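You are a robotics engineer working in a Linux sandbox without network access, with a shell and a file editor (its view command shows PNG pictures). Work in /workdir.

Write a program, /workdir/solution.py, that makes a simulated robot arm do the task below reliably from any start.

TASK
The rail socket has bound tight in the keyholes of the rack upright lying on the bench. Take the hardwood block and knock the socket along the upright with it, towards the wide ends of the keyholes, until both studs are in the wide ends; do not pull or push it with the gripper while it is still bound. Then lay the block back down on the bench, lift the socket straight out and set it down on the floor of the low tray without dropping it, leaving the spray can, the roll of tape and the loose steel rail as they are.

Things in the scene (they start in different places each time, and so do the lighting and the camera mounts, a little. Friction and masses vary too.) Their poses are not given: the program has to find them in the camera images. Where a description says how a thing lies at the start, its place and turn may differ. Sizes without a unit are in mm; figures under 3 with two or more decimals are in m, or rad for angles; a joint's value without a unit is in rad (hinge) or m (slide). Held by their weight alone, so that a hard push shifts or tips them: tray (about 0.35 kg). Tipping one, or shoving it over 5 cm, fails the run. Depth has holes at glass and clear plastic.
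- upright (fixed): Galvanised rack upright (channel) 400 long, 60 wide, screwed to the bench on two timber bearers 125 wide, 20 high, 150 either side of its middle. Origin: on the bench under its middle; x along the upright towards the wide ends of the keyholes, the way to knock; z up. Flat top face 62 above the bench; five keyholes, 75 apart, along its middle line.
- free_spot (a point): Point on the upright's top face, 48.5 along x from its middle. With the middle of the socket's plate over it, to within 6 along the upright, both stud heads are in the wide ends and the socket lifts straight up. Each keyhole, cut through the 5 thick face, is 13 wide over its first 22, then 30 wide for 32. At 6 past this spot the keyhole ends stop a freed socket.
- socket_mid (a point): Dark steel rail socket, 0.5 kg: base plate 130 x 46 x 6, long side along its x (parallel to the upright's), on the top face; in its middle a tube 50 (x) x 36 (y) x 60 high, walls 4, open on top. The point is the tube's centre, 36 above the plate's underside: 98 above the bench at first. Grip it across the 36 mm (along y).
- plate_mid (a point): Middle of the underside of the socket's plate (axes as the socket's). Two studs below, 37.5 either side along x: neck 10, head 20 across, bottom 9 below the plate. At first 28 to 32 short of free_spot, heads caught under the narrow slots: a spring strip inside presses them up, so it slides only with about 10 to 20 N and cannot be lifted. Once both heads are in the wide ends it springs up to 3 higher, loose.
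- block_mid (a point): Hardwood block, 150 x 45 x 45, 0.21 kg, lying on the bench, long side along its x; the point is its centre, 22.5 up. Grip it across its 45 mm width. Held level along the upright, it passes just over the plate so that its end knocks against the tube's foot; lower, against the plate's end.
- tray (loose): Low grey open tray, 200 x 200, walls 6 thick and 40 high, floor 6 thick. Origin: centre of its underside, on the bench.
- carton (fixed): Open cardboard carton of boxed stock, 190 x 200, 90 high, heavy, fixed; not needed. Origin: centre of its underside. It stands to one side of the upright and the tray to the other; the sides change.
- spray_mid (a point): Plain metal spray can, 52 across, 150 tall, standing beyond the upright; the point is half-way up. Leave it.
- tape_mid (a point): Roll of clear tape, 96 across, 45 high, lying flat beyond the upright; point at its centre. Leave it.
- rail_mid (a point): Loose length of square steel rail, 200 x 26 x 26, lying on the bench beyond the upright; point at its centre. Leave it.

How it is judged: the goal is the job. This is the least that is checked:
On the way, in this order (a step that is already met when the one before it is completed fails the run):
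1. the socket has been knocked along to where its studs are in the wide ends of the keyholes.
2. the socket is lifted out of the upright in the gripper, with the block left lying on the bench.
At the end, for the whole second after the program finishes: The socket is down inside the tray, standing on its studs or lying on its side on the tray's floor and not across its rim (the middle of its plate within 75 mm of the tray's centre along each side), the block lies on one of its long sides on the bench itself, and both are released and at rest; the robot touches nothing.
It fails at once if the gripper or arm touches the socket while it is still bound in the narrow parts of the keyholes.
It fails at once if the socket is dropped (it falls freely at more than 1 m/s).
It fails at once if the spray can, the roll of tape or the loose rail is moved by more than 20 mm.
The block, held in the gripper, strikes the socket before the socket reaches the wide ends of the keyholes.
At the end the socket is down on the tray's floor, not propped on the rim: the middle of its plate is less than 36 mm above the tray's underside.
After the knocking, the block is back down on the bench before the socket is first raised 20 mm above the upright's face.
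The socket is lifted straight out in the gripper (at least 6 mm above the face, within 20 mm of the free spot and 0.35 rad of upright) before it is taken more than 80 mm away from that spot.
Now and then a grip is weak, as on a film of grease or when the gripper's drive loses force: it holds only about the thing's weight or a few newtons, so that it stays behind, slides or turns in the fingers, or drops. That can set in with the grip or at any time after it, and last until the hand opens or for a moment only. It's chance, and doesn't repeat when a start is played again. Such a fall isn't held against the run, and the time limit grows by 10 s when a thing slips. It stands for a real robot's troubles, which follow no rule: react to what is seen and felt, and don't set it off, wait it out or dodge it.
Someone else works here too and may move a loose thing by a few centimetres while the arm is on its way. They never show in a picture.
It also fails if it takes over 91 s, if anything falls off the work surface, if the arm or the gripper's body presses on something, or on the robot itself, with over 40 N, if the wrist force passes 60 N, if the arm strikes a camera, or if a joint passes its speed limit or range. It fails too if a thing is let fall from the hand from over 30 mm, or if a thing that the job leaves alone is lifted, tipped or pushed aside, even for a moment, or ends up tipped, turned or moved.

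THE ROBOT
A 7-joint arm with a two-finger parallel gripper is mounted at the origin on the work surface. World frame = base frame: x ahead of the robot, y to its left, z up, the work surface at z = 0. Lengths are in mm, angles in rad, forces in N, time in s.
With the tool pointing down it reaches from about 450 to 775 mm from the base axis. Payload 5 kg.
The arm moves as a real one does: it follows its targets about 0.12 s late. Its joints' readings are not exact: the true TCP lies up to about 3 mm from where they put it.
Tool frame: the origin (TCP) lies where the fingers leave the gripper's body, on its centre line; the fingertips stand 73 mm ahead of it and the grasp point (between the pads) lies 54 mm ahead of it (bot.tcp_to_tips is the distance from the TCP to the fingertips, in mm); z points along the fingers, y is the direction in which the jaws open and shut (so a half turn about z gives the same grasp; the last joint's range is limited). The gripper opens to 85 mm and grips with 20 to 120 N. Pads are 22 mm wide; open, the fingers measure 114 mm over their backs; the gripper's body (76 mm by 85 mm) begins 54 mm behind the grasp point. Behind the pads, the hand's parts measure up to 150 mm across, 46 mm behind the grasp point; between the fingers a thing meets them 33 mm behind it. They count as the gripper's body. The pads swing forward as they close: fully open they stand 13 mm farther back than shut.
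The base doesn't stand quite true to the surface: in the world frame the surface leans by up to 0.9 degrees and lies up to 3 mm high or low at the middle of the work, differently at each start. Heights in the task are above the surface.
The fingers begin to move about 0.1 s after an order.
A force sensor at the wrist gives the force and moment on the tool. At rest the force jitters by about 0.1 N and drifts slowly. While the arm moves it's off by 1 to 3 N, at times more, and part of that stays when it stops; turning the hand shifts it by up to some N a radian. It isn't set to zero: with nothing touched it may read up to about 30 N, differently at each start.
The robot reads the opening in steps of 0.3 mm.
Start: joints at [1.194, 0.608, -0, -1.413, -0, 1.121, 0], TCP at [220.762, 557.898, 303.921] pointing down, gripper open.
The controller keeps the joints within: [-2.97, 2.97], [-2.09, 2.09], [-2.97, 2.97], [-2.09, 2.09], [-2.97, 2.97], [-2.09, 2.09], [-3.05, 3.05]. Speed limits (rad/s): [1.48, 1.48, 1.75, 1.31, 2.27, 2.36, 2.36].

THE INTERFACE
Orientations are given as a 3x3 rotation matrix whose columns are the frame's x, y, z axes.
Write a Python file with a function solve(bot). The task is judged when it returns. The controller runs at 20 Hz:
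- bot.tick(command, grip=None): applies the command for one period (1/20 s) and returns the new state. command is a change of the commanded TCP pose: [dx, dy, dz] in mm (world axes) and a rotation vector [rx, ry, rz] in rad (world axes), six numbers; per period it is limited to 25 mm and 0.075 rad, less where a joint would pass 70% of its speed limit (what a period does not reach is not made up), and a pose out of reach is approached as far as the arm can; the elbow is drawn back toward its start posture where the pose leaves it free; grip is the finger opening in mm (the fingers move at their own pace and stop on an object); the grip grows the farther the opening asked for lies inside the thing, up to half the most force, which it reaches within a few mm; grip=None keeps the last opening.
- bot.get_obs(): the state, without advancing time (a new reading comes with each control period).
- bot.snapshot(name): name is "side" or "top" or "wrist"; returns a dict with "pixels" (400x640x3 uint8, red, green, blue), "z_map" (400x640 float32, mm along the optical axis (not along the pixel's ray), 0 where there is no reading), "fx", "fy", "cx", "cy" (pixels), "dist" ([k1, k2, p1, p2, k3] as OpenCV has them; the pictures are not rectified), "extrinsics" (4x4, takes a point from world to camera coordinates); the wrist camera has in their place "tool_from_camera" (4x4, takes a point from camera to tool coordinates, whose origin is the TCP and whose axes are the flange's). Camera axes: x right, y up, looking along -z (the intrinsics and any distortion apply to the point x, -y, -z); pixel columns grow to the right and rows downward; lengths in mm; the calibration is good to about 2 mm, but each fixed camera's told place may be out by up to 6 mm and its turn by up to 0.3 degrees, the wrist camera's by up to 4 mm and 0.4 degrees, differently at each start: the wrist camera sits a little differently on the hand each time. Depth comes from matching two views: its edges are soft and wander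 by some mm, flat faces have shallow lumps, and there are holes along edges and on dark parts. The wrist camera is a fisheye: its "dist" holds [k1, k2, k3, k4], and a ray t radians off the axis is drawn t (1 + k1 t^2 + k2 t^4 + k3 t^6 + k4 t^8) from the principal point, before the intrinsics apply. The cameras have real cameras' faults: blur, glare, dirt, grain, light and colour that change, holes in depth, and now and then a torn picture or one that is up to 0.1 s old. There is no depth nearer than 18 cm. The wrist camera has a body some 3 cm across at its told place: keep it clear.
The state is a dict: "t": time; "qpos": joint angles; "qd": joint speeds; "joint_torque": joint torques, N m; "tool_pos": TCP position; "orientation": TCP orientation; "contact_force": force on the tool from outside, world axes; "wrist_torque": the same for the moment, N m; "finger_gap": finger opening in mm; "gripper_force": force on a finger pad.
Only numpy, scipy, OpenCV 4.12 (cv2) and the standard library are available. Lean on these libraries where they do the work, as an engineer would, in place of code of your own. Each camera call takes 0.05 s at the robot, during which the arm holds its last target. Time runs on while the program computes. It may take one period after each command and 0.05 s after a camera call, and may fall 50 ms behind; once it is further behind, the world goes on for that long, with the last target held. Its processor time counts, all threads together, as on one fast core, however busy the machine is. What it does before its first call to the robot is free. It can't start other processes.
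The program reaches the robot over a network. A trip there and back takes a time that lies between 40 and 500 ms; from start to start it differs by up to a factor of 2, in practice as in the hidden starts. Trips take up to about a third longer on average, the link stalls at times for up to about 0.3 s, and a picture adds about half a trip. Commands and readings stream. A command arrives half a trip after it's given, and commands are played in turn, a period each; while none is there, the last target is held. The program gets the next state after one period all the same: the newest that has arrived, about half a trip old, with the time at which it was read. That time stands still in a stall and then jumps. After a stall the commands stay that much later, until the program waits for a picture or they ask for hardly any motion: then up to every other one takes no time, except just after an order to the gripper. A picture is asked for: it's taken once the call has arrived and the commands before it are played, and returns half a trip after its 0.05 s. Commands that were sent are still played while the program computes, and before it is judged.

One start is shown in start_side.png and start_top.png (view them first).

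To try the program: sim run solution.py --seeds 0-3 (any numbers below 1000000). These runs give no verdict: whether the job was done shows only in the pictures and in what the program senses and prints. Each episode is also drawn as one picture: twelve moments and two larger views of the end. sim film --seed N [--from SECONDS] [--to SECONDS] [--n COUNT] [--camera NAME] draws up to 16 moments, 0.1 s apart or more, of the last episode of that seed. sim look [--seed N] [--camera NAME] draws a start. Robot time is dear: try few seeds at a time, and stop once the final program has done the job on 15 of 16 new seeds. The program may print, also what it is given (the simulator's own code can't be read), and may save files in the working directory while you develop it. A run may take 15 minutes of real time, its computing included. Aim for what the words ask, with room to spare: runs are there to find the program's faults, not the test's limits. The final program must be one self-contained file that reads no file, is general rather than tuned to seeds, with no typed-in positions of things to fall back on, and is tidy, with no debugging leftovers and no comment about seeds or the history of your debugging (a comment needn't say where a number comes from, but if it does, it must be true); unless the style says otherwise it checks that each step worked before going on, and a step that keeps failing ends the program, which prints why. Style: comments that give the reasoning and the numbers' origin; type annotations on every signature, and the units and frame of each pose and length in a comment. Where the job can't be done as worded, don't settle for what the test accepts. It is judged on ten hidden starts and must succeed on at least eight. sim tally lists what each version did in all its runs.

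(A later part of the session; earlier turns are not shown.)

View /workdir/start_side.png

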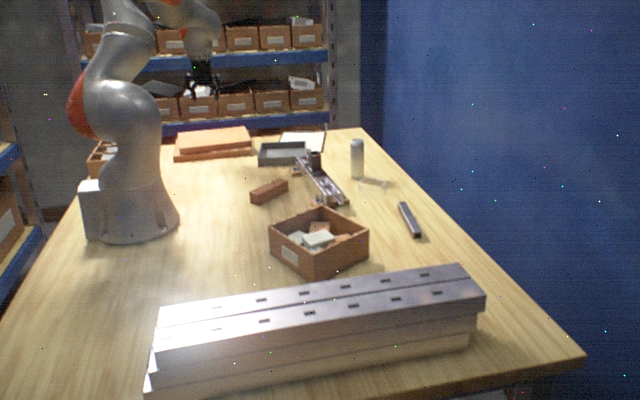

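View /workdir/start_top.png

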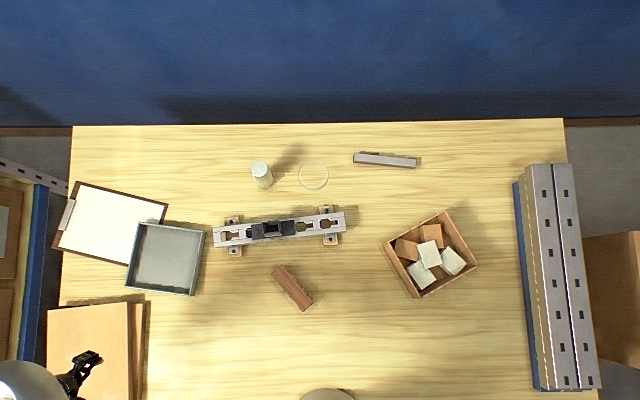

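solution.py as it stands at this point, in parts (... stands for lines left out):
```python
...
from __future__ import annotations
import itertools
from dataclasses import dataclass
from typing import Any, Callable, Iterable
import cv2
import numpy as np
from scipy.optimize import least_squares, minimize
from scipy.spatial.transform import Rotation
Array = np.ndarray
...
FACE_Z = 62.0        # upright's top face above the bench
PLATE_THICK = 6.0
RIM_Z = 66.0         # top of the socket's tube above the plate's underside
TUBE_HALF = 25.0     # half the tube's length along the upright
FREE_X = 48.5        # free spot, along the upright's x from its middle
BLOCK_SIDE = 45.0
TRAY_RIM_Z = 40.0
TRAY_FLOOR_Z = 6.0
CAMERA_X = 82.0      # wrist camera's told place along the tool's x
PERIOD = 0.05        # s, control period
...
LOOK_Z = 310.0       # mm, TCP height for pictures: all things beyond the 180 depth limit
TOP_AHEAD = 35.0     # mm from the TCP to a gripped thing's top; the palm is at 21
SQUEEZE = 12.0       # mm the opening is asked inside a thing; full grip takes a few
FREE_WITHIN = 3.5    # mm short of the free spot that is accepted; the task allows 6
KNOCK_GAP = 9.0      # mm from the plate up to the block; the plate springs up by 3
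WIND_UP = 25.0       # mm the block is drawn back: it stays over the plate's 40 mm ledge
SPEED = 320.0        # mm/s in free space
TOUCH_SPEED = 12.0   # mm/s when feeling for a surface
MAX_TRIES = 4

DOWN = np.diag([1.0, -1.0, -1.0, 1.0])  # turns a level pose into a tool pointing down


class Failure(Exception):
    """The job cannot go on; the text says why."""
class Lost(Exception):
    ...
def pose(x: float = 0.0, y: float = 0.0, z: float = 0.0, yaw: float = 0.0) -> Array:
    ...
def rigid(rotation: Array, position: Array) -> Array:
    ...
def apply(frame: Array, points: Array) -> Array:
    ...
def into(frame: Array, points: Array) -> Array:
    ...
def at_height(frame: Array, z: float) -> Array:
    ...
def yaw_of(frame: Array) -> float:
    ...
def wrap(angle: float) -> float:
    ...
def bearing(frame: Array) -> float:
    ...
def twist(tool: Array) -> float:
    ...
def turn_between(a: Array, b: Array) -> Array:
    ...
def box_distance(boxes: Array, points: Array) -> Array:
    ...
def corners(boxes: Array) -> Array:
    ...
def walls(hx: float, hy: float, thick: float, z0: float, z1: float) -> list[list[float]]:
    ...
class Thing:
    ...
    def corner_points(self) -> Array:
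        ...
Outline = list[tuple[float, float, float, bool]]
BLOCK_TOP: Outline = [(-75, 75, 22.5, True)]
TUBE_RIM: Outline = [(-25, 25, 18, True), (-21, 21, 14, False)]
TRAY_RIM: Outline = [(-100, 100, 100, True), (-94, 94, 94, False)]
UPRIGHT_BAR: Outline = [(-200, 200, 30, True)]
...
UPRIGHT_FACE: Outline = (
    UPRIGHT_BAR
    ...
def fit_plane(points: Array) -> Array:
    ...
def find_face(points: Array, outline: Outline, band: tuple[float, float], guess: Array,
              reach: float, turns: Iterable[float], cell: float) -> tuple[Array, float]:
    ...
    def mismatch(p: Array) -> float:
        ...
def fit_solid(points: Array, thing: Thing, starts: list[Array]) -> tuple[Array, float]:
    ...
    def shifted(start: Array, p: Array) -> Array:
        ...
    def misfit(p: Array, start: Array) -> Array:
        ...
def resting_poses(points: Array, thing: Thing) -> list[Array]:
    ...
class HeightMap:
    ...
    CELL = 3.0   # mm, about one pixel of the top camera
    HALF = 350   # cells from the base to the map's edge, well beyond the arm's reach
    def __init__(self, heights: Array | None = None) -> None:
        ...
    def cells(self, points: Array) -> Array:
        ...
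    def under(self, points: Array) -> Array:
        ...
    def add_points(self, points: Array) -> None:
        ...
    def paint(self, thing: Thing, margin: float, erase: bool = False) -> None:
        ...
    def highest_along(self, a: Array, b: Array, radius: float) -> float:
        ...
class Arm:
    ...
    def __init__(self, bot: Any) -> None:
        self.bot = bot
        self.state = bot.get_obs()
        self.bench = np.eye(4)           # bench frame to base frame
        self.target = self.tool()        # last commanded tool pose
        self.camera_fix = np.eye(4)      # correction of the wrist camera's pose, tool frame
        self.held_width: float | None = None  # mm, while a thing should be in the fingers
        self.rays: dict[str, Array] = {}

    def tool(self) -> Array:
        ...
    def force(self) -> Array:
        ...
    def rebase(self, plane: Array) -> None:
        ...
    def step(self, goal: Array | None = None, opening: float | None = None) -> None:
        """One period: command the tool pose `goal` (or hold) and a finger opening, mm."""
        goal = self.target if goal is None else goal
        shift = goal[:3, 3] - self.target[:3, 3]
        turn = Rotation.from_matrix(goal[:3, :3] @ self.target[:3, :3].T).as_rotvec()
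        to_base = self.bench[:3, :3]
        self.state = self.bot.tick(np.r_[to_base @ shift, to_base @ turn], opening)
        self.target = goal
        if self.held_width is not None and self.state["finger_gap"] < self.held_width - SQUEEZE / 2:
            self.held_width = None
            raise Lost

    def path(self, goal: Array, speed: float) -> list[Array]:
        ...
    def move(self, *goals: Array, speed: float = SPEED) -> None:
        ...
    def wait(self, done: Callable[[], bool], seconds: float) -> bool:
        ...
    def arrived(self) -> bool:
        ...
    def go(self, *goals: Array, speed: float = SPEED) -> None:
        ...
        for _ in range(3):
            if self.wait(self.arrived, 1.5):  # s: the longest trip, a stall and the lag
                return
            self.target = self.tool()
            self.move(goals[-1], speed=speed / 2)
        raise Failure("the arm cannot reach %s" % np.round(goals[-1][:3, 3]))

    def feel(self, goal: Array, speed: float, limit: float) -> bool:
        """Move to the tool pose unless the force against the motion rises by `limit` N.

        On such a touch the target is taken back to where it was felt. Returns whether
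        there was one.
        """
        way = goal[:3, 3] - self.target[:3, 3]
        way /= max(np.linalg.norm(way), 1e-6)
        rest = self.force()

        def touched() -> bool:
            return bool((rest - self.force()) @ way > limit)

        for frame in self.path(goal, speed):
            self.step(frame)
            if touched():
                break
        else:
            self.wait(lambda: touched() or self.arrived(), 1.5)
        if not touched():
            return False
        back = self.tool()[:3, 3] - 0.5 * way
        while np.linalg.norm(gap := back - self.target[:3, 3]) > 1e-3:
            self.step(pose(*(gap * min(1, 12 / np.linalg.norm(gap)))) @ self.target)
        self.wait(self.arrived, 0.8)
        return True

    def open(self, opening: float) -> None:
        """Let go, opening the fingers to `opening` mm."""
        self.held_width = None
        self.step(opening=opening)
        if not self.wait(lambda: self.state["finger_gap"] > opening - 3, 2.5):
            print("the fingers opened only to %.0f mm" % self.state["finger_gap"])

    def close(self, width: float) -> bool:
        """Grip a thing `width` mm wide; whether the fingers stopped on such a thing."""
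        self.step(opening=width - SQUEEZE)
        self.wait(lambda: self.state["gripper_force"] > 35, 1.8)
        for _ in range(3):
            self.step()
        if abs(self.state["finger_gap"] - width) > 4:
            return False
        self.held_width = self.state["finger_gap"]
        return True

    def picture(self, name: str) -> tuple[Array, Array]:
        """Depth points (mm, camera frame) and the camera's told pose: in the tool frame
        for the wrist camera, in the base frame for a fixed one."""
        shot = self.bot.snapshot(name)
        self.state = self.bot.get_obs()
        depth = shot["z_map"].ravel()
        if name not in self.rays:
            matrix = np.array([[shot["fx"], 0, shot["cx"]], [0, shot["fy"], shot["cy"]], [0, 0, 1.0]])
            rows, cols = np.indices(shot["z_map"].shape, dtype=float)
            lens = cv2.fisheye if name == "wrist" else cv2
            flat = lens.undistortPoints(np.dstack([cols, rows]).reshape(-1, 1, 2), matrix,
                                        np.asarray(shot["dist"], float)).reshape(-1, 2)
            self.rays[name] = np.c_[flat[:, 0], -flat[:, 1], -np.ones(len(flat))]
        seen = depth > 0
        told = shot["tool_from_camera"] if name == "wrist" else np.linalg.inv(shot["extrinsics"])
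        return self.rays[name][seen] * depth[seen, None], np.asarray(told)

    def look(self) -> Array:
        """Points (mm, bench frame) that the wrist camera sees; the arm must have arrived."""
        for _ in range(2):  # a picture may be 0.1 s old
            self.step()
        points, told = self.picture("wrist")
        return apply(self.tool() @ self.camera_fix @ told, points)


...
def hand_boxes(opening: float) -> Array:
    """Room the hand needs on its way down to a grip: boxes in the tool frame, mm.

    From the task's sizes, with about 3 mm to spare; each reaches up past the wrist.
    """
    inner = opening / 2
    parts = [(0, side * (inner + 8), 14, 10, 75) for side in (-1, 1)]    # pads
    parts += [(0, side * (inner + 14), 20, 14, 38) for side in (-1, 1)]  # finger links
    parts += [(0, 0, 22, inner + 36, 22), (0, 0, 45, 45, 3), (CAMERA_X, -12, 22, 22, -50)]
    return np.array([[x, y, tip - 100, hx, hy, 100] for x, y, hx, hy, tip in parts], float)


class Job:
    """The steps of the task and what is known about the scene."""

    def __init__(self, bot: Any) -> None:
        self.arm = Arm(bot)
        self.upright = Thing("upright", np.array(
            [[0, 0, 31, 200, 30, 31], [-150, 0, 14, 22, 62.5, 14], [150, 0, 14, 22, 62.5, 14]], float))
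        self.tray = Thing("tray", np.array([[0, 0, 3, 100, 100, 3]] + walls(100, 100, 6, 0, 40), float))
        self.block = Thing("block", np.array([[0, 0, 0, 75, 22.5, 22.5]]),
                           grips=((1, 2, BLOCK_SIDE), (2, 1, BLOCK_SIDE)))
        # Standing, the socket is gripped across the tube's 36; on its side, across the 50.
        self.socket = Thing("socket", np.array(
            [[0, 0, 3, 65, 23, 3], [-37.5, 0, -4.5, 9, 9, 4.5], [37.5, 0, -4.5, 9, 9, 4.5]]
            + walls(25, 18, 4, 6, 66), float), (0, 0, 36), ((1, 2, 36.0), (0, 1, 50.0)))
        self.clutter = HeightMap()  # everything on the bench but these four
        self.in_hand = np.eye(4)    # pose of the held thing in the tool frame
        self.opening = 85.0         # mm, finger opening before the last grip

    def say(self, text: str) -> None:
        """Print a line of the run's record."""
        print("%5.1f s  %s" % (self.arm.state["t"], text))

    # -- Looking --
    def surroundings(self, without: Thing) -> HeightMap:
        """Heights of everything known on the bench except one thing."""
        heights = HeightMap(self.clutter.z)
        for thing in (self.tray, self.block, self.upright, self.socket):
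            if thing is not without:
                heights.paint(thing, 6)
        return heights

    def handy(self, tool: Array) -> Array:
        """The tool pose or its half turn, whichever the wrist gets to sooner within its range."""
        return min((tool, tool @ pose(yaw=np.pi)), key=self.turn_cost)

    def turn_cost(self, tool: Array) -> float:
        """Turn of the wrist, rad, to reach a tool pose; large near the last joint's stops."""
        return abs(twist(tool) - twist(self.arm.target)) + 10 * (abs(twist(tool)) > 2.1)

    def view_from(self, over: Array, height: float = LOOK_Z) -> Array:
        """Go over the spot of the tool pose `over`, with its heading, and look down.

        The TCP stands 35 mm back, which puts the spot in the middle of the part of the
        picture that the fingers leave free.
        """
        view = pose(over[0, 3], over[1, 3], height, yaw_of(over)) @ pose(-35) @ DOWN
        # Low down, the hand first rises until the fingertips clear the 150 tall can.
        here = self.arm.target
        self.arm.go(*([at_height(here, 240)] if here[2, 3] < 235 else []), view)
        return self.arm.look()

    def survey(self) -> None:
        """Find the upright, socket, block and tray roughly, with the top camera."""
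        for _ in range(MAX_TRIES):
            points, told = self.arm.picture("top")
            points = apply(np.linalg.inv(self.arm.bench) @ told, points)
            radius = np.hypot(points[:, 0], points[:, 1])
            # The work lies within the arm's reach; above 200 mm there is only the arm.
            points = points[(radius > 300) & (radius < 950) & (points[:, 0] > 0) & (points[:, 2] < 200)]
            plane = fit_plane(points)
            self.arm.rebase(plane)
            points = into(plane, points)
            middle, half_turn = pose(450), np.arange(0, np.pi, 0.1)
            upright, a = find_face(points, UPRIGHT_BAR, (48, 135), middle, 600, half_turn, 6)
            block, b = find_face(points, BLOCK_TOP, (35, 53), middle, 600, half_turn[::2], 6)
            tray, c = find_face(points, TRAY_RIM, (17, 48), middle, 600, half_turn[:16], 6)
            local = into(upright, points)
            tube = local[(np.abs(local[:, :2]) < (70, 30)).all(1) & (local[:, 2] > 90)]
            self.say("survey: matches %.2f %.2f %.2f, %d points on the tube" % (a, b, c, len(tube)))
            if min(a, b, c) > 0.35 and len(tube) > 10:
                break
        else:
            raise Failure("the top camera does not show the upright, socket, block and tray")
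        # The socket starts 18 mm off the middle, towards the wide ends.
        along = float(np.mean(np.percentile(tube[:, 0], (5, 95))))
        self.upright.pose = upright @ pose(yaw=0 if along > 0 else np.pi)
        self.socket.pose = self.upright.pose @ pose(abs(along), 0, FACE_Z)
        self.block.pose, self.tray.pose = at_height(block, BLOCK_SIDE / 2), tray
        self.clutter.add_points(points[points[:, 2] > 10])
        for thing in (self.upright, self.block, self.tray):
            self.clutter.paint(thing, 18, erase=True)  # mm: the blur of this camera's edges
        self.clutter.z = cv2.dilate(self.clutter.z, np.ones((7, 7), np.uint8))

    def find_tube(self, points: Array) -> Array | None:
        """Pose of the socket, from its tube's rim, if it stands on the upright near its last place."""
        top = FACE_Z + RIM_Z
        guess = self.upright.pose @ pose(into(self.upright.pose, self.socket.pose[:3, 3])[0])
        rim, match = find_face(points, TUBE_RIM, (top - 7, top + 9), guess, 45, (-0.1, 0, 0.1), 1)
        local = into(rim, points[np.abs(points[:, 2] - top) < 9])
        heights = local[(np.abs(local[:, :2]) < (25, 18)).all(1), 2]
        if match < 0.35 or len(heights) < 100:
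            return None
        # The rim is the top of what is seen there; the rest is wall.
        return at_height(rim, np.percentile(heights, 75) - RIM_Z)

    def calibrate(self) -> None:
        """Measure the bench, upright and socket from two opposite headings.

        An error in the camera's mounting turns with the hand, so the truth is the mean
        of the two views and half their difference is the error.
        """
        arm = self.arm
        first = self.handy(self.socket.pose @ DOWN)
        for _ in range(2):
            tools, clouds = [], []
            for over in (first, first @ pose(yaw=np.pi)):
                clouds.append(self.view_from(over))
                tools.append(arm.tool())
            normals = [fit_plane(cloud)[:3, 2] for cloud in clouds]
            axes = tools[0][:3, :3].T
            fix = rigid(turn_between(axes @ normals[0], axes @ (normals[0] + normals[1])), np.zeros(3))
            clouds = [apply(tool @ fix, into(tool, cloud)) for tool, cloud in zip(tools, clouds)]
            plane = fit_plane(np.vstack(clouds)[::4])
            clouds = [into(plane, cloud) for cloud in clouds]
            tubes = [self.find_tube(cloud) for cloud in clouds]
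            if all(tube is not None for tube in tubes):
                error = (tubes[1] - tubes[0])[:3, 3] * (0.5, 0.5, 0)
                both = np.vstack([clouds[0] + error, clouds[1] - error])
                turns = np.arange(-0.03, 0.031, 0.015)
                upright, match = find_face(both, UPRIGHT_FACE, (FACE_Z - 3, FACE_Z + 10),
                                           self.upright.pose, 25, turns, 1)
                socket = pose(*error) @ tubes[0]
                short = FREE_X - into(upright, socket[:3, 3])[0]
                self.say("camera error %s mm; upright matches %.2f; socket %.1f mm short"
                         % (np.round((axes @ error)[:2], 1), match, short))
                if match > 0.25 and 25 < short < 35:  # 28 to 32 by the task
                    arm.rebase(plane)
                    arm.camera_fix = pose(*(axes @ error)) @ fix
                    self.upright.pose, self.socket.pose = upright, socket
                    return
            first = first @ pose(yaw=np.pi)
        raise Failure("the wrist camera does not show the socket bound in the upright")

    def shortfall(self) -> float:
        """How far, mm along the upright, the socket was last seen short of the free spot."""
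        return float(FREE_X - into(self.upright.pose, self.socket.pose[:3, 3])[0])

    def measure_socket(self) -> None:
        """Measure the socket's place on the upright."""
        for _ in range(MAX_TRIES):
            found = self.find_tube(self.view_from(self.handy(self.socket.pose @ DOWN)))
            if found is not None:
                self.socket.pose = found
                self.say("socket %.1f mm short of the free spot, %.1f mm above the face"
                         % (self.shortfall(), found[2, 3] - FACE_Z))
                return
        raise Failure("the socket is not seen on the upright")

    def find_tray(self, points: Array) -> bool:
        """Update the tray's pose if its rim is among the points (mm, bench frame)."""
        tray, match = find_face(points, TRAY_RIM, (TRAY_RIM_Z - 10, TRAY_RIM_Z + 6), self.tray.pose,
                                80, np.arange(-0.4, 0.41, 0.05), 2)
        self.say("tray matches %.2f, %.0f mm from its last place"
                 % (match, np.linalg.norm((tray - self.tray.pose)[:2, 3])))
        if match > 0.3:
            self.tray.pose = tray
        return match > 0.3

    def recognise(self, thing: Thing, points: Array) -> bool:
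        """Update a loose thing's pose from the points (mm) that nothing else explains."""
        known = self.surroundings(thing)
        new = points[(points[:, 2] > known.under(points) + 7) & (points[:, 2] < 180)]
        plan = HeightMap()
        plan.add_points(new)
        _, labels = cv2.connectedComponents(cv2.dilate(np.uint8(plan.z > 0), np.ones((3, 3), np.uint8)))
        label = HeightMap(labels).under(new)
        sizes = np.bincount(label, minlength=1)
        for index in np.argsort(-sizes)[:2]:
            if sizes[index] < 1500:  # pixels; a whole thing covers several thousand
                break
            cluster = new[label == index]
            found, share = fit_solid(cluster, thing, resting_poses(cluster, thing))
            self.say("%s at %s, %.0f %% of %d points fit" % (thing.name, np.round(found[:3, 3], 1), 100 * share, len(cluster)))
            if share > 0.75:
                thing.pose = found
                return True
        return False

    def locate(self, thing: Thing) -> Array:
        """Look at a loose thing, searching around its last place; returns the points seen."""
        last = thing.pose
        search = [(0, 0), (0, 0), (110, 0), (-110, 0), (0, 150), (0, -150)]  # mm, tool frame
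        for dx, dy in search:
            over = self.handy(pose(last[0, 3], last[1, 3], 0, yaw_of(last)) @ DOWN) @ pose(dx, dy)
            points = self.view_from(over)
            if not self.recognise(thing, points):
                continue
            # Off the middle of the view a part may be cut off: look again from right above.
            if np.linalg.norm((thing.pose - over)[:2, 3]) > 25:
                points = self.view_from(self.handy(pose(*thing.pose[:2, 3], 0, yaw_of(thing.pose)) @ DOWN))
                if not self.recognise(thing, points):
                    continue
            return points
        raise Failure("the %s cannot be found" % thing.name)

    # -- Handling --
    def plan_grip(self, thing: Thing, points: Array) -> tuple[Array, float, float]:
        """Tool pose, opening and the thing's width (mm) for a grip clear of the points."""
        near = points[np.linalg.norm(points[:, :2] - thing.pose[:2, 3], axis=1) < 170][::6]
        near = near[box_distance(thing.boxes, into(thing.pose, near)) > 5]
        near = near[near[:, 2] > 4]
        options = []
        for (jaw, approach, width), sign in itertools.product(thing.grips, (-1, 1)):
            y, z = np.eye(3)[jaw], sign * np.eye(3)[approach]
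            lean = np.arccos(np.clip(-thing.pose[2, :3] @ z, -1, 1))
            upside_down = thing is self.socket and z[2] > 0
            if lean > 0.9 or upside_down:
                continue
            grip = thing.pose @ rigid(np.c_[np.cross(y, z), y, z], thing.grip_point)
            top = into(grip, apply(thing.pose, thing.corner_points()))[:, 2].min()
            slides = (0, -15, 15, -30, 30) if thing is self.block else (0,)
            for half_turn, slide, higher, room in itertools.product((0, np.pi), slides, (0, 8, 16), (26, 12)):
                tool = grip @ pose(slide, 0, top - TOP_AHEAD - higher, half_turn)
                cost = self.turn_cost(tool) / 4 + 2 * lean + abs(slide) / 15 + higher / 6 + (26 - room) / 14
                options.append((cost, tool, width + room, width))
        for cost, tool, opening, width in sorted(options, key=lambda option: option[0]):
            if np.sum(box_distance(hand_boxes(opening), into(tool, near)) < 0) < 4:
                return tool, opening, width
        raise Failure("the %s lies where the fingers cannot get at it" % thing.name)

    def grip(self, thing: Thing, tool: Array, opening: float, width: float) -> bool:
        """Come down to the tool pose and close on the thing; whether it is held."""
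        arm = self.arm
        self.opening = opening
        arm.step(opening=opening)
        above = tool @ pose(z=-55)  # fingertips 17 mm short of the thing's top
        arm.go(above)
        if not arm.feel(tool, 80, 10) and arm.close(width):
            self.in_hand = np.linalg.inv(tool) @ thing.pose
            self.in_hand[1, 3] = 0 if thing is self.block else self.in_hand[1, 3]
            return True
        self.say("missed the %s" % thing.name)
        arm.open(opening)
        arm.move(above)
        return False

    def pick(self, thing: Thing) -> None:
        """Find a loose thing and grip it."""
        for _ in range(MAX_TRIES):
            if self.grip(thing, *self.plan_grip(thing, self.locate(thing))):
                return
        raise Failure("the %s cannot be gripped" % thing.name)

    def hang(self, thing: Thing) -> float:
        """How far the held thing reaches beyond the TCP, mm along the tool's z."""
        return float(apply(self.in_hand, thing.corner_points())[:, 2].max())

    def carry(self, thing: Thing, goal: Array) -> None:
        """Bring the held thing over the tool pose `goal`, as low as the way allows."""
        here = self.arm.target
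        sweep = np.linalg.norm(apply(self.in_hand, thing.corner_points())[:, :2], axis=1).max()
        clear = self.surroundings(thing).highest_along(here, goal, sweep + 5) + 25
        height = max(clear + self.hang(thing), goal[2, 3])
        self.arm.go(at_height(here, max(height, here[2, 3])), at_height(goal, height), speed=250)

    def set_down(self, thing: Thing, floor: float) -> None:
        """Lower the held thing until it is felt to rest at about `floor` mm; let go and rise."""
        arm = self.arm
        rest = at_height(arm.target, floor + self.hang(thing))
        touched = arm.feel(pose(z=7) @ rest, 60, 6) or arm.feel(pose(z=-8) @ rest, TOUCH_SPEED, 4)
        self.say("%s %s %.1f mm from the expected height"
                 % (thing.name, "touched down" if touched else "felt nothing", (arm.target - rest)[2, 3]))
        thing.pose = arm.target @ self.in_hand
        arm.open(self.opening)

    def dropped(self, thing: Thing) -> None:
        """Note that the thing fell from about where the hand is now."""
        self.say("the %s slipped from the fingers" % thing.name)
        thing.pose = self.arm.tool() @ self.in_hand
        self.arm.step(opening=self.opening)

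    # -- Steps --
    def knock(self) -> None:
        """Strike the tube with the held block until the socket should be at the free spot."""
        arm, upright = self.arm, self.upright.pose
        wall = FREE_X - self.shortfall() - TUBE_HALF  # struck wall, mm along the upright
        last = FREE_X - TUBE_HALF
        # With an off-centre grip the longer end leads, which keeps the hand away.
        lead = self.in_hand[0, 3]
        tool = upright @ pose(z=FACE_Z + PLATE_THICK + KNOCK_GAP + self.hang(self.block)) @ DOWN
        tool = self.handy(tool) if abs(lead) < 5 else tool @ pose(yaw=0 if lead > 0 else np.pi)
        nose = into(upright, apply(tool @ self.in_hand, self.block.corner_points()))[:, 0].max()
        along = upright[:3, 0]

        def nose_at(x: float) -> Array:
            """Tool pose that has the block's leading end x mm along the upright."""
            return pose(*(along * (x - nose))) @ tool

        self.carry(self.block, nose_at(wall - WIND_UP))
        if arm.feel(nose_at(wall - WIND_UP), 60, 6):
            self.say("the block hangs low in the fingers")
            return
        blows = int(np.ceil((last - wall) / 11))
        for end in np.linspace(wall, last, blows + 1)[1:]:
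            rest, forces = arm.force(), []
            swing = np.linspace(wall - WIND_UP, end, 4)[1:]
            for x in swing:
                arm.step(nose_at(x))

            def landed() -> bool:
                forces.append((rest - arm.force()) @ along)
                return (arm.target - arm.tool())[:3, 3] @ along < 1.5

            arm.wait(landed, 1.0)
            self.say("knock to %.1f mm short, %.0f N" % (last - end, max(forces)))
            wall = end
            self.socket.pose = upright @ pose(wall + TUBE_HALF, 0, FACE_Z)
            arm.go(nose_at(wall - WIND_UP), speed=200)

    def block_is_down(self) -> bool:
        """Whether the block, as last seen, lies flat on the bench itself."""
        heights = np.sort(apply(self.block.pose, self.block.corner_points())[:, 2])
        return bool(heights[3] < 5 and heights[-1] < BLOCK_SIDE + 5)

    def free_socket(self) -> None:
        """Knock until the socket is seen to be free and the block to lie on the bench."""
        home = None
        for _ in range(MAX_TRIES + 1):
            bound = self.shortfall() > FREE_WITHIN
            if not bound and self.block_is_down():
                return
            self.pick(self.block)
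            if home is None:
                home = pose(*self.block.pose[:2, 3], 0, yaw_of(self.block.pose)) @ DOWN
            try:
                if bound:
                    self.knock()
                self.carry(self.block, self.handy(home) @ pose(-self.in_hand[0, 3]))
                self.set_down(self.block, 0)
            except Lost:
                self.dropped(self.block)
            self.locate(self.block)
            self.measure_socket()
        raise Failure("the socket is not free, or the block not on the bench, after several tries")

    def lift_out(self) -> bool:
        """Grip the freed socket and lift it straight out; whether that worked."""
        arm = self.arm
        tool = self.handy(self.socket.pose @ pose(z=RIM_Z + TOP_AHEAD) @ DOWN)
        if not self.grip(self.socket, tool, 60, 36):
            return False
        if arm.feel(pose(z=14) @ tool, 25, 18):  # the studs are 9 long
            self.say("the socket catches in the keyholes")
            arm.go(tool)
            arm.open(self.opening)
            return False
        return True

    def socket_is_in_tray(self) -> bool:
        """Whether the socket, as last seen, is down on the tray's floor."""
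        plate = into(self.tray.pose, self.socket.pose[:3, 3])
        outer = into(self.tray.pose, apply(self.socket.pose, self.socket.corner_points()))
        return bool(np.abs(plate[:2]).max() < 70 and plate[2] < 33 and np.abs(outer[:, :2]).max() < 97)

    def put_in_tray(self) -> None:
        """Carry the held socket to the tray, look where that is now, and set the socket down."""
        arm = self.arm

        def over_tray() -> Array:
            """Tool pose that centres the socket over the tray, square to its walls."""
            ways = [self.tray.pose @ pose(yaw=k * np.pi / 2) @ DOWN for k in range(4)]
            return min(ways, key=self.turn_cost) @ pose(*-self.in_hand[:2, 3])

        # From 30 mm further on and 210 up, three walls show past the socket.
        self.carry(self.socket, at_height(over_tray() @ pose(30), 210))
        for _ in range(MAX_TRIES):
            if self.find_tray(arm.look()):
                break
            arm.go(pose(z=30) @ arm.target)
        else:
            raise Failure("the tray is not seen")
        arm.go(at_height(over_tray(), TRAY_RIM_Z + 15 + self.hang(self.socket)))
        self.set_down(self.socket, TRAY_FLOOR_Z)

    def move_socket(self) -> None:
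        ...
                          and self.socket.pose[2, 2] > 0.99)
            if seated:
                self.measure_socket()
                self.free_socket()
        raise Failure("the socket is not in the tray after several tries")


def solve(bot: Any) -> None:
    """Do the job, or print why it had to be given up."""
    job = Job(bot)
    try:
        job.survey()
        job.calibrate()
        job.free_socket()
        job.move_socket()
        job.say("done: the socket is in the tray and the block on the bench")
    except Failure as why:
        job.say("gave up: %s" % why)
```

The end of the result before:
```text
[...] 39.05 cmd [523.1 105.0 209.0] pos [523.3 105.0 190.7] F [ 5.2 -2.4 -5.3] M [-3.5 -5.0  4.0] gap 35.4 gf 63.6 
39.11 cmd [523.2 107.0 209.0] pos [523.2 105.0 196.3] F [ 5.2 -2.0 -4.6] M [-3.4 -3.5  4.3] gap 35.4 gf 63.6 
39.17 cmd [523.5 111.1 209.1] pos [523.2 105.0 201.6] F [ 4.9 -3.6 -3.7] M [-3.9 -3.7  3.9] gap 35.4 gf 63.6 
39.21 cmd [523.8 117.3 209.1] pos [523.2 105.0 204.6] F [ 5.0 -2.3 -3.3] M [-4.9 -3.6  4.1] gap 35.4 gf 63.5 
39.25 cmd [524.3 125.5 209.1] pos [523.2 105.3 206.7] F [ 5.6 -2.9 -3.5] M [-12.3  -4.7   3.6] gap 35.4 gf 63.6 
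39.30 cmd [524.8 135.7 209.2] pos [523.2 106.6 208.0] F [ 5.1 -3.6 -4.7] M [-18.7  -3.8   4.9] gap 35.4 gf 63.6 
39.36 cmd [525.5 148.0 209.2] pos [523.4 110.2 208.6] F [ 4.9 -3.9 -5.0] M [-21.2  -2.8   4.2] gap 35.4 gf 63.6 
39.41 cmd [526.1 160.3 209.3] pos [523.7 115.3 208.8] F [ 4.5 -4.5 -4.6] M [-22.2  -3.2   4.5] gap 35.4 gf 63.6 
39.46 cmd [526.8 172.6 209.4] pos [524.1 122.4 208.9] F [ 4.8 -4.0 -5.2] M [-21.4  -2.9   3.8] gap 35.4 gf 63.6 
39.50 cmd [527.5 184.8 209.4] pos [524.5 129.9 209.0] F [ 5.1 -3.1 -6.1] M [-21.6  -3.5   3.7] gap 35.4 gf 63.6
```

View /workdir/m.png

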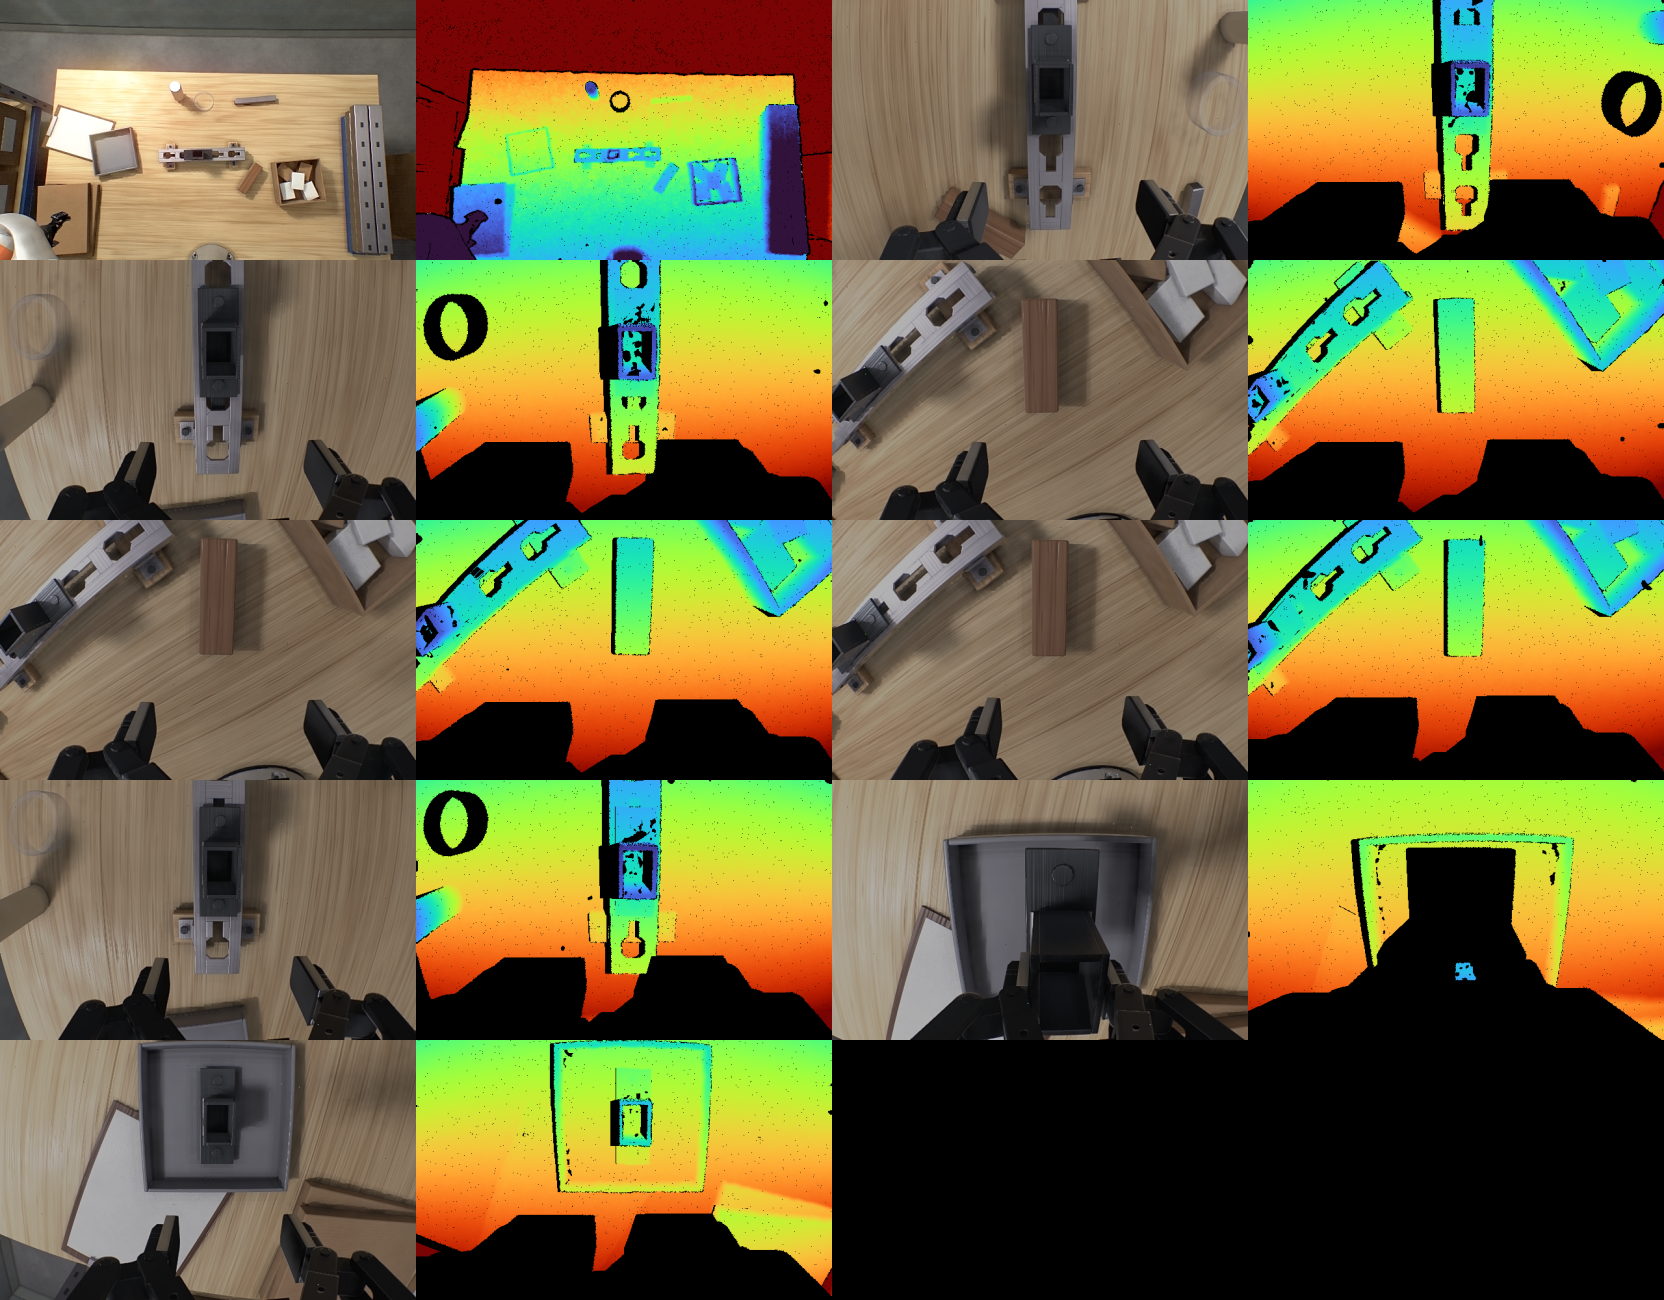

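```bash
cd /workdir; cat > ed.py <<'E'
import re
s=open('solution.py').read()
def between(a,b,new):
    global s
    i=s.index(a); j=s.index(b,i); s=s[:i]+new+s[j:]
def rep(a,b):
    global s
    assert s.count(a)==1,(s.count(a),a); s=s.replace(a,b)

rep('''TOUCH_SPEED = 12.0   # mm/s when feeling for a surface
''','''CLEARANCE = 45.0     # mm under a carried thing: it can slide 38 before it leaves the pads
''')
rep('''        self.held_width: float | None = None  # mm, while a thing should be in the fingers
''','''        self.held_width: float | None = None  # mm, while a thing should be in the fingers
        self.empty_since: float | None = None  # s, since when the pads have felt nothing
''')
rep('''        if self.held_width is not None and self.state["finger_gap"] < self.held_width - SQUEEZE / 2:
            self.held_width = None
            raise Lost
''','''        if self.held_width is not None and self.fingers_empty():
            self.held_width = None
            raise Lost

    def fingers_empty(self) -> bool:
        """Whether the fingers have closed past the held thing, or felt nothing for 0.1 s."""
        if self.state["gripper_force"] > 0.3:
            self.empty_since = None
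        elif self.empty_since is None:
            self.empty_since = self.state["t"]
        return (self.state["finger_gap"] < self.held_width - SQUEEZE / 2
                or self.empty_since is not None and self.state["t"] - self.empty_since > 0.09)
''')
between('    def feel(self','    def open(self','''    def feel(self, goal: Array, speed: float, limit: float) -> bool:
        """Move to the tool pose, but stop if the force against the motion rises by `limit` N.

        Returns whether it did. The sensor is compared with its reading at the start.
        """
        way = goal[:3, 3] - self.target[:3, 3]
        way /= max(np.linalg.norm(way), 1e-6)
        rest = self.force()

        def touched() -> bool:
            return bool((rest - self.force()) @ way > limit)

        for frame in self.path(goal, speed):
            self.step(frame)
            if touched():
                return True
        self.wait(lambda: touched() or self.arrived(), 1.5)
        return touched()

''')
between('    def close(self','    def picture(self','''    def close(self, width: float) -> bool:
        """Grip a thing `width` mm wide firmly; whether the fingers now press on such a thing."""
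        self.step(opening=width - SQUEEZE)
        self.wait(lambda: self.state["gripper_force"] > 35, 1.5)  # N; a full grip is 60
        for _ in range(2):
            self.step()
        if abs(self.state["finger_gap"] - width) > 4 or self.state["gripper_force"] < 20:
            return False
        self.held_width, self.empty_since = width, None
        return True

    def ease(self) -> None:
        """Slacken the grip to about 10 N, so that it acts as a slip clutch.

        Contact was measured at about 50 N/mm, too stiff for a stop sent over the network.
        At this grip a thing that meets a surface slides up the pads at about 25 N instead,
        five times the socket's weight. The grip was measured to grow by about 65 N per mm
        that the opening is asked inside the thing.
        """
        for inside in (0.12, 0.06, 0.0):  # mm
            self.step(opening=self.held_width - inside)
            if self.wait(lambda: self.state["gripper_force"] < 16, 1.2):
                return

''')
rep('''(0, 0, 36), ((1, 2, 36.0)''','''(0, 0, 24), ((1, 2, 36.0)''')
rep('''        # Standing, the socket is gripped across the tube's 36; on its side, across the 50.
''','''        # Standing, the socket is gripped across the tube's 36; on its side, across the 50,
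        # close to the plate, where its weight is centred.
''')
between('    def measure_socket(self','    def find_tray(self','''    def measure_socket(self) -> None:
        """Measure the socket's place on the upright, from the other side if need be."""
        over = self.handy(self.socket.pose @ DOWN)
        for half_turn in (0, 0, np.pi, np.pi):
            found = self.find_tube(self.view_from(over @ pose(yaw=half_turn)))
            if found is not None:
                self.socket.pose = found
                self.say("socket %+.1f mm from the free spot, %.1f mm above the face"
                         % (-self.shortfall(), found[2, 3] - FACE_Z))
                return
        raise Failure("the socket is not seen on the upright")

''')
between('    def recognise(self','        plan = HeightMap()','''    def unexplained(self, thing: Thing, points: Array) -> Array:
        """Those of the points (mm, bench frame) that stand above everything else known."""
        known = self.surroundings(thing).under(points)
        return points[(points[:, 2] > known + 7) & (points[:, 2] < 180)]

    def recognise(self, thing: Thing, points: Array) -> bool:
        """Update a loose thing's pose from the points (mm, bench frame), if it is among them."""
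        new = self.unexplained(thing, points)
''')
between('    def locate(self','    # -- Handling --','''    def look_for(self, thing: Thing, over: Array) -> Array | None:
        """Look from over a tool pose; the points seen (mm, bench frame) if the thing is there."""
        points = self.view_from(over)
        if np.linalg.norm((self.tray.pose - over)[:2, 3]) < 200:  # it may have been moved
            self.find_tray(points)
        return points if self.recognise(thing, points) else None

    def locate(self, thing: Thing) -> Array:
        """Find a loose thing at or around its last place; the points seen (mm, bench frame)."""

        def over_thing() -> Array:
            """Tool pose over the thing, along its length."""
            return self.handy(pose(*thing.pose[:2, 3], 0, yaw_of(thing.pose)) @ DOWN)

        last = over_thing()
        for dx, dy in ((0, 0), (0, 0), (100, 0), (-100, 0), (0, 130), (0, -130)):  # mm, tool frame
            over = last @ pose(dx, dy)
            points = self.look_for(thing, over)
            # Far off the middle of the view a part may be cut off: look again from above it.
            if points is not None and np.linalg.norm((thing.pose - over)[:2, 3]) > 30:
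                points = self.look_for(thing, over_thing())
            if points is not None:
                return points
        raise Failure("the %s cannot be found" % thing.name)

    def still_there(self, thing: Thing, tool: Array) -> bool:
        """Come towards the gripping pose `tool` as far as depth allows, and check the thing.

        Someone may have moved it while the hand was on its way.
        """
        self.arm.go(tool @ pose(z=-103))  # puts the thing's top 208 mm from the camera
        new = self.unexplained(thing, self.arm.look()[::3])
        distance = box_distance(thing.boxes, into(thing.pose, new))
        on_it, beside = np.sum(distance < 4), np.sum((distance >= 4) & (distance < 25))
        if on_it > 300 and beside < 0.1 * on_it:
            return True
        self.say("the %s is no longer where it was seen" % thing.name)
        return False

''')
rep('(0, 8, 16), (26, 12))','(0, 8, 16), (36, 24, 12))')
rep('(26 - room) / 14','(36 - room) / 24')
rep('options.append((cost, tool, width + room, width))','options.append((cost, tool, min(width + room, 85), width))')
between('    def grip(self','    def hang(self','''    def grip(self, thing: Thing, tool: Array, opening: float, width: float) -> bool:
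        """Come down to the tool pose, fingers `opening` mm apart, and close on a thing
        `width` mm wide; whether it is held."""
        arm = self.arm
        self.opening = opening
        arm.step(opening=opening)
        above = tool @ pose(z=-50)  # fingertips at least 12 mm short of the thing's top
        arm.go(above)
        if not arm.feel(tool, 90, 10) and arm.close(width):
            self.in_hand = np.linalg.inv(tool) @ thing.pose
            return True
        self.say("no firm hold on the %s" % thing.name)
        arm.step(opening=opening)
        if arm.state["gripper_force"] > 0.3:
            arm.open(opening)
        arm.move(above)
        return False

    def pick(self, thing: Thing, points: Array) -> None:
        """Grip a loose thing that has just been located among the points (mm, bench frame)."""
        for _ in range(MAX_TRIES):
            tool, opening, width = self.plan_grip(thing, points)
            if self.still_there(thing, tool) and self.grip(thing, tool, opening, width):
                return
            points = self.locate(thing)
        raise Failure("the %s cannot be gripped" % thing.name)

''')
between('    def carry(self','    def dropped(self','''    def carry(self, thing: Thing, goal: Array) -> None:
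        """Bring the held thing over the tool pose `goal`, as low as the way allows."""
        here = self.arm.target
        sweep = np.linalg.norm(apply(self.in_hand, thing.corner_points())[:, :2], axis=1).max()
        clear = self.surroundings(thing).highest_along(here, goal, sweep + 5) + CLEARANCE
        height = max(clear + self.hang(thing), goal[2, 3], here[2, 3])
        self.arm.move(at_height(here, height), at_height(goal, height), speed=280)

    def lower(self, goal: Array) -> bool:
        """Bring the held thing down to the tool pose, with a slack grip over the last
        40 mm in case it hangs lower than thought; whether it touched something."""
        self.arm.go(pose(z=40) @ goal)
        self.arm.ease()
        return self.arm.feel(goal, 40, 5)

    def set_down(self, thing: Thing, over: Array, floor: float) -> None:
        """Lower the held thing at the tool pose `over` until it is felt to rest on a
        surface about `floor` mm high, and let go."""
        arm = self.arm
        rest = at_height(over, floor + self.hang(thing))
        touched = self.lower(pose(z=4) @ rest) or arm.feel(pose(z=-6) @ rest, 8, 4)
        self.say("%s %s %+.1f mm from the expected height"
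                 % (thing.name, "touched down" if touched else "felt nothing down to", (arm.tool() - rest)[2, 3]))
        thing.pose = rest @ self.in_hand
        arm.open(self.opening)

''')
between('    def knock(self','    def block_is_down(self','''    def check_block_in_hand(self) -> bool:
        """Raise the block and measure where its end is in the hand; whether it is fit to strike.

        The block is too near for depth, so its outline is where the background ends.
        Its end is almost straight under the camera, so its height hardly matters.
        """
        arm = self.arm
        arm.go(pose(z=110) @ arm.target)
        points = into(arm.tool(), arm.look())
        camera = arm.camera[:3, 3]
        top = apply(self.in_hand, self.block.corner_points())
        crossing = camera + (points - camera) * ((top[:, 2].min() - camera[2]) / (points[:, 2:] - camera[2]))
        ahead = crossing[np.abs(crossing[:, 1]) < 12, 0]  # mm along the tool's x
        if len(ahead) < 100:
            self.say("the block's end is out of sight")
            return False
        shift = np.partition(ahead, 20)[20] - top[:, 0].max()
        self.say("block's end %+.1f mm from where it was expected" % shift)
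        if abs(shift) > 35:
            return False
        self.in_hand = pose(shift) @ self.in_hand
        return True

    def knock(self) -> None:
        """Strike the tube's foot with the held block until the socket should be at the free spot."""
        arm, upright = self.arm, self.upright.pose
        along = upright[:3, 0]
        wall = FREE_X - self.shortfall() - TUBE_HALF  # struck wall, mm along the upright
        last = FREE_X - TUBE_HALF                     # where that wall has to end up
        tool = upright @ pose(z=FACE_Z + PLATE_THICK + KNOCK_GAP + self.hang(self.block)) @ DOWN
        # With an off-centre grip the longer end leads, which keeps the hand off the socket.
        lead = self.in_hand[0, 3]
        tool = self.handy(tool) if abs(lead) < 5 else tool @ pose(yaw=0 if lead > 0 else np.pi)
        nose = into(upright, apply(tool @ self.in_hand, self.block.corner_points()))[:, 0].max()

        def nose_at(x: float) -> Array:
            """Tool pose that has the block's leading end x mm along the upright."""
            return pose(*(along * (x - nose))) @ tool

        self.carry(self.block, nose_at(wall - WIND_UP))
        if self.lower(nose_at(wall - WIND_UP)) or not arm.close(BLOCK_SIDE):
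            arm.held_width = BLOCK_SIDE
            self.say("the block is not held well enough to strike")
            return
        # Each blow is a swing of three periods that lands at about 0.15 m/s and is stopped
        # about 10 mm on. None aims past the free spot, so none can reach the keyholes' ends.
        for end in np.linspace(wall, last, int(np.ceil((last - wall) / 11)) + 1)[1:]:
            for x in np.linspace(wall - WIND_UP, end, 4)[1:]:
                arm.step(nose_at(x))
            arm.wait(lambda: (arm.target - arm.tool())[:3, 3] @ along < 2, 1.0)
            wall = end
            self.socket.pose = upright @ pose(wall + TUBE_HALF, 0, FACE_Z)
            self.say("knock, aimed %.0f mm short of the free spot" % (last - end))
            arm.go(nose_at(wall - WIND_UP), speed=200)

''')
between('    def free_socket(self','    def socket_is_in_tray(self','''    def free_socket(self) -> None:
        """Knock until the socket is seen to be free and the block to lie on the bench."""
        home = None  # tool pose over the place where the block was found
        for _ in range(MAX_TRIES):
            self.pick(self.block, self.locate(self.block))
            if home is None:
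                home = pose(*self.block.pose[:2, 3], 0, yaw_of(self.block.pose)) @ DOWN
            try:
                if self.shortfall() > FREE_WITHIN and self.check_block_in_hand():
                    self.knock()
                over = self.handy(home) @ pose(-self.in_hand[0, 3])
                self.carry(self.block, over)
                self.set_down(self.block, over, 0)
            except Lost:
                self.dropped(self.block)
            self.locate(self.block)
            self.measure_socket()
            if self.shortfall() <= FREE_WITHIN and self.block_is_down():
                return
        raise Failure("the socket is not free, or the block not on the bench, after several tries")

    def lift_out(self) -> bool:
        """Grip the freed socket and lift it straight out; whether it was gripped."""
        # On the upright's middle line the studs have the most play, 5 mm to each side.
        x, _, z = into(self.upright.pose, self.socket.pose[:3, 3])
        self.socket.pose = self.upright.pose @ pose(x, 0, z)
        tool = self.handy(self.socket.pose @ pose(z=RIM_Z + TOP_AHEAD) @ DOWN)
        if not self.grip(self.socket, tool, 62, 36):
            return False
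        if self.arm.feel(pose(z=14) @ tool, 25, 25):  # the studs are 9 long
            self.arm.go(tool)
            self.arm.open(self.opening)
            self.arm.go(pose(z=80) @ tool)
            raise Failure("the socket catches in the keyholes")
        return True

''')
between('        # From 30 mm further on','def solve(','''        # From 35 mm further on and 180 up, three walls show past the socket, just in range.
        view = at_height(over_tray() @ pose(35), 180)
        self.carry(self.socket, view)
        for higher in (0, 30, 60, 90):  # mm
            arm.go(pose(z=higher) @ view)
            if self.find_tray(arm.look()):
                self.set_down(self.socket, over_tray(), TRAY_FLOOR_Z)
                return
        raise Failure("the tray is not seen")

    def move_socket(self) -> None:
        """Take the freed socket to the tray, from wherever it may fall, until it is seen in it."""
        points = None
        for _ in range(MAX_TRIES):
            try:
                if points is not None:
                    self.pick(self.socket, points)
                if points is not None or self.lift_out():
                    self.put_in_tray()
            except Lost:
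                self.dropped(self.socket)
            points = self.locate(self.socket)
            if self.socket_is_in_tray():
                return
        raise Failure("the socket is not in the tray after several tries")


''')
rep('''        points, told = self.picture("wrist")
        return apply(self.tool() @ self.camera_fix @ told, points)''','''        points, told = self.picture("wrist")
        self.camera = self.camera_fix @ told
        return apply(self.tool() @ self.camera, points)''')
rep('''        self.held_width: float | None = None  # mm, while''','''        self.camera = np.eye(4)          # wrist camera's pose at the last look, tool frame
        self.held_width: float | None = None  # mm, while''')
rep('(-0.1, 0, 0.1), 1)','(-0.1, -0.05, 0, 0.05, 0.1), 1)')
open('solution.py','w').write(s)
E
python3 ed.py && cat solution.py wrap.txt > dev.py && sim run dev.py --seeds 1-4
```

```text
seed 1: ran (59.13 s, 0.86 s of it while the program computed)
  peaks (forces smoothed over 0.04 s; joint_speed as a share of its limit): {'wrist_N': 21.01, 'joint_speed': 0.57}
  printed:
    data/r_14583812.pkl
      0.2 s  survey: matches 0.73 0.74 0.80, 164 points on the tube
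      6.6 s  camera error [1.5 1.5] mm; upright matches 0.68; socket 30.0 mm short
      9.2 s  block at [494.8 -18.2  22.8], 98 % of 9828 points fit
     13.7 s  the block slipped from the fingers
     15.4 s  block at [494.6 -19.6  22.7], 98 % of 9856 points fit
     17.6 s  socket -30.6 mm from the free spot, 0.2 mm above the face
     19.7 s  block at [494.8 -19.3  22.7], 98 % of 9842 points fit
     25.0 s  block's end +3.1 mm from where it was expected
     31.0 s  knock, aimed 20 mm short of the free spot
     32.4 s  knock, aimed 10 mm short of the free spot
     33.7 s  knock, aimed 0 mm short of the free spot
     40.2 s  block touched down +0.3 mm from the expected height
     42.9 s  block at [491.6 -17.8  22.7], 99 % of 9832 points fit
     45.0 s  socket +2.0 mm from the free spot, 2.8 mm above the face
     51.9 s  tray matches 0.42, 16 mm from its last place
     55.2 s  socket touched down +0.4 mm from the expected height
     57.4 s  tray matches 0.79, 0 mm from its last place
     57.4 s  socket at [553.2 393.2  15.7], 96 % of 6504 points fit
     57.4 s  done: the socket is in the tray and the block on the bench
seed 2: ran (47.68 s, 0.78 s of it while the program computed)
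  peaks (forces smoothed over 0.04 s; joint_speed as a share of its limit): {'wrist_N': 20.39, 'joint_speed': 0.56}; upsets: ['block was moved 19 mm at 8.6 s']
  printed:
    data/r_14583897.pkl
      0.1 s  survey: matches 0.79 0.73 0.74, 157 points on the tube
      6.4 s  camera error [ 3.5 -1. ] mm; upright matches 0.69; socket 29.4 mm short
      8.1 s  block at [443.9  29.3  22.6], 98 % of 9885 points fit
      9.4 s  the block is no longer where it was seen
     11.1 s  block at [460.   18.1  22.6], 98 % of 9878 points fit
     16.1 s  block's end +3.4 mm from where it was expected
     21.1 s  knock, aimed 20 mm short of the free spot
     22.4 s  knock, aimed 10 mm short of the free spot
     23.5 s  knock, aimed 0 mm short of the free spot
     28.7 s  block touched down +0.0 mm from the expected height
     31.2 s  block at [460.8  22.   22.6], 98 % of 9785 points fit
     33.0 s  socket +3.0 mm from the free spot, 2.7 mm above the face
     40.3 s  tray matches 0.45, 8 mm from its last place
     43.4 s  socket touched down +0.1 mm from the expected height
     46.0 s  tray matches 0.81, 0 mm from its last place
     46.0 s  socket at [ 430.3 -388.8   15.6], 95 % of 6820 points fit
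     46.0 s  done: the socket is in the tray and the block on the bench
seed 3: ran (46.52 s, 0.74 s of it while the program computed)
  peaks (forces smoothed over 0.04 s; joint_speed as a share of its limit): {'wrist_N': 30.17, 'joint_speed': 0.6}; upsets: ['block was moved 25 mm at 7.3 s']
  printed:
    data/r_14583809.pkl
      0.1 s  survey: matches 0.79 0.74 0.78, 123 points on the tube
      6.3 s  camera error [-0.3 -1.2] mm; upright matches 0.74; socket 31.7 mm short
      8.6 s  block at [ 412.  -148.3   22.6], 98 % of 9537 points fit
     13.6 s  block's end +2.8 mm from where it was expected
     19.3 s  knock, aimed 21 mm short of the free spot
     20.4 s  knock, aimed 11 mm short of the free spot
     21.5 s  knock, aimed 0 mm short of the free spot
     28.5 s  block touched down +0.0 mm from the expected height
     30.9 s  block at [ 409.6 -148.2   22.7], 98 % of 9819 points fit
     33.0 s  socket +1.0 mm from the free spot, 2.9 mm above the face
     39.3 s  tray matches 0.44, 1 mm from its last place
     42.5 s  socket touched down +0.5 mm from the expected height
     44.7 s  tray matches 0.77, 0 mm from its last place
     44.7 s  socket at [537.7 477.4  15.7], 98 % of 6564 points fit
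     44.7 s  done: the socket is in the tray and the block on the bench
seed 4: ran (45.69 s, 0.71 s of it while the program computed)
  peaks (forces smoothed over 0.04 s; joint_speed as a share of its limit): {'wrist_N': 23.25, 'joint_speed': 0.57}
  printed:
    data/r_14583810.pkl
      0.2 s  survey: matches 0.77 0.74 0.74, 139 points on the tube
      6.8 s  camera error [-0.2 -0.7] mm; upright matches 0.68; socket 29.4 mm short
      8.7 s  block at [421.5  37.8  22.9], 98 % of 9874 points fit
     13.8 s  block's end +2.0 mm from where it was expected
     18.7 s  knock, aimed 20 mm short of the free spot
     20.0 s  knock, aimed 10 mm short of the free spot
     21.3 s  knock, aimed 0 mm short of the free spot
     26.7 s  block touched down +0.5 mm from the expected height
     29.2 s  block at [419.9  40.   22.8], 98 % of 9827 points fit
     31.0 s  socket +2.0 mm from the free spot, 3.1 mm above the face
     38.0 s  tray matches 0.42, 6 mm from its last place
     41.5 s  socket touched down +0.8 mm from the expected height
     44.0 s  tray matches 0.77, 0 mm from its last place
     44.0 s  socket at [398.7 322.9  16.1], 95 % of 6080 points fit
     44.0 s  done: the socket is in the tray and the block on the bench
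seed 1 drawn, picture: /workdir/pics/film_12_1.png
seed 2 drawn, picture: /workdir/pics/film_12_2.png
seed 3 drawn, picture: /workdir/pics/film_12_3.png
seed 4 drawn, picture: /workdir/pics/film_12_4.png
4 run
```

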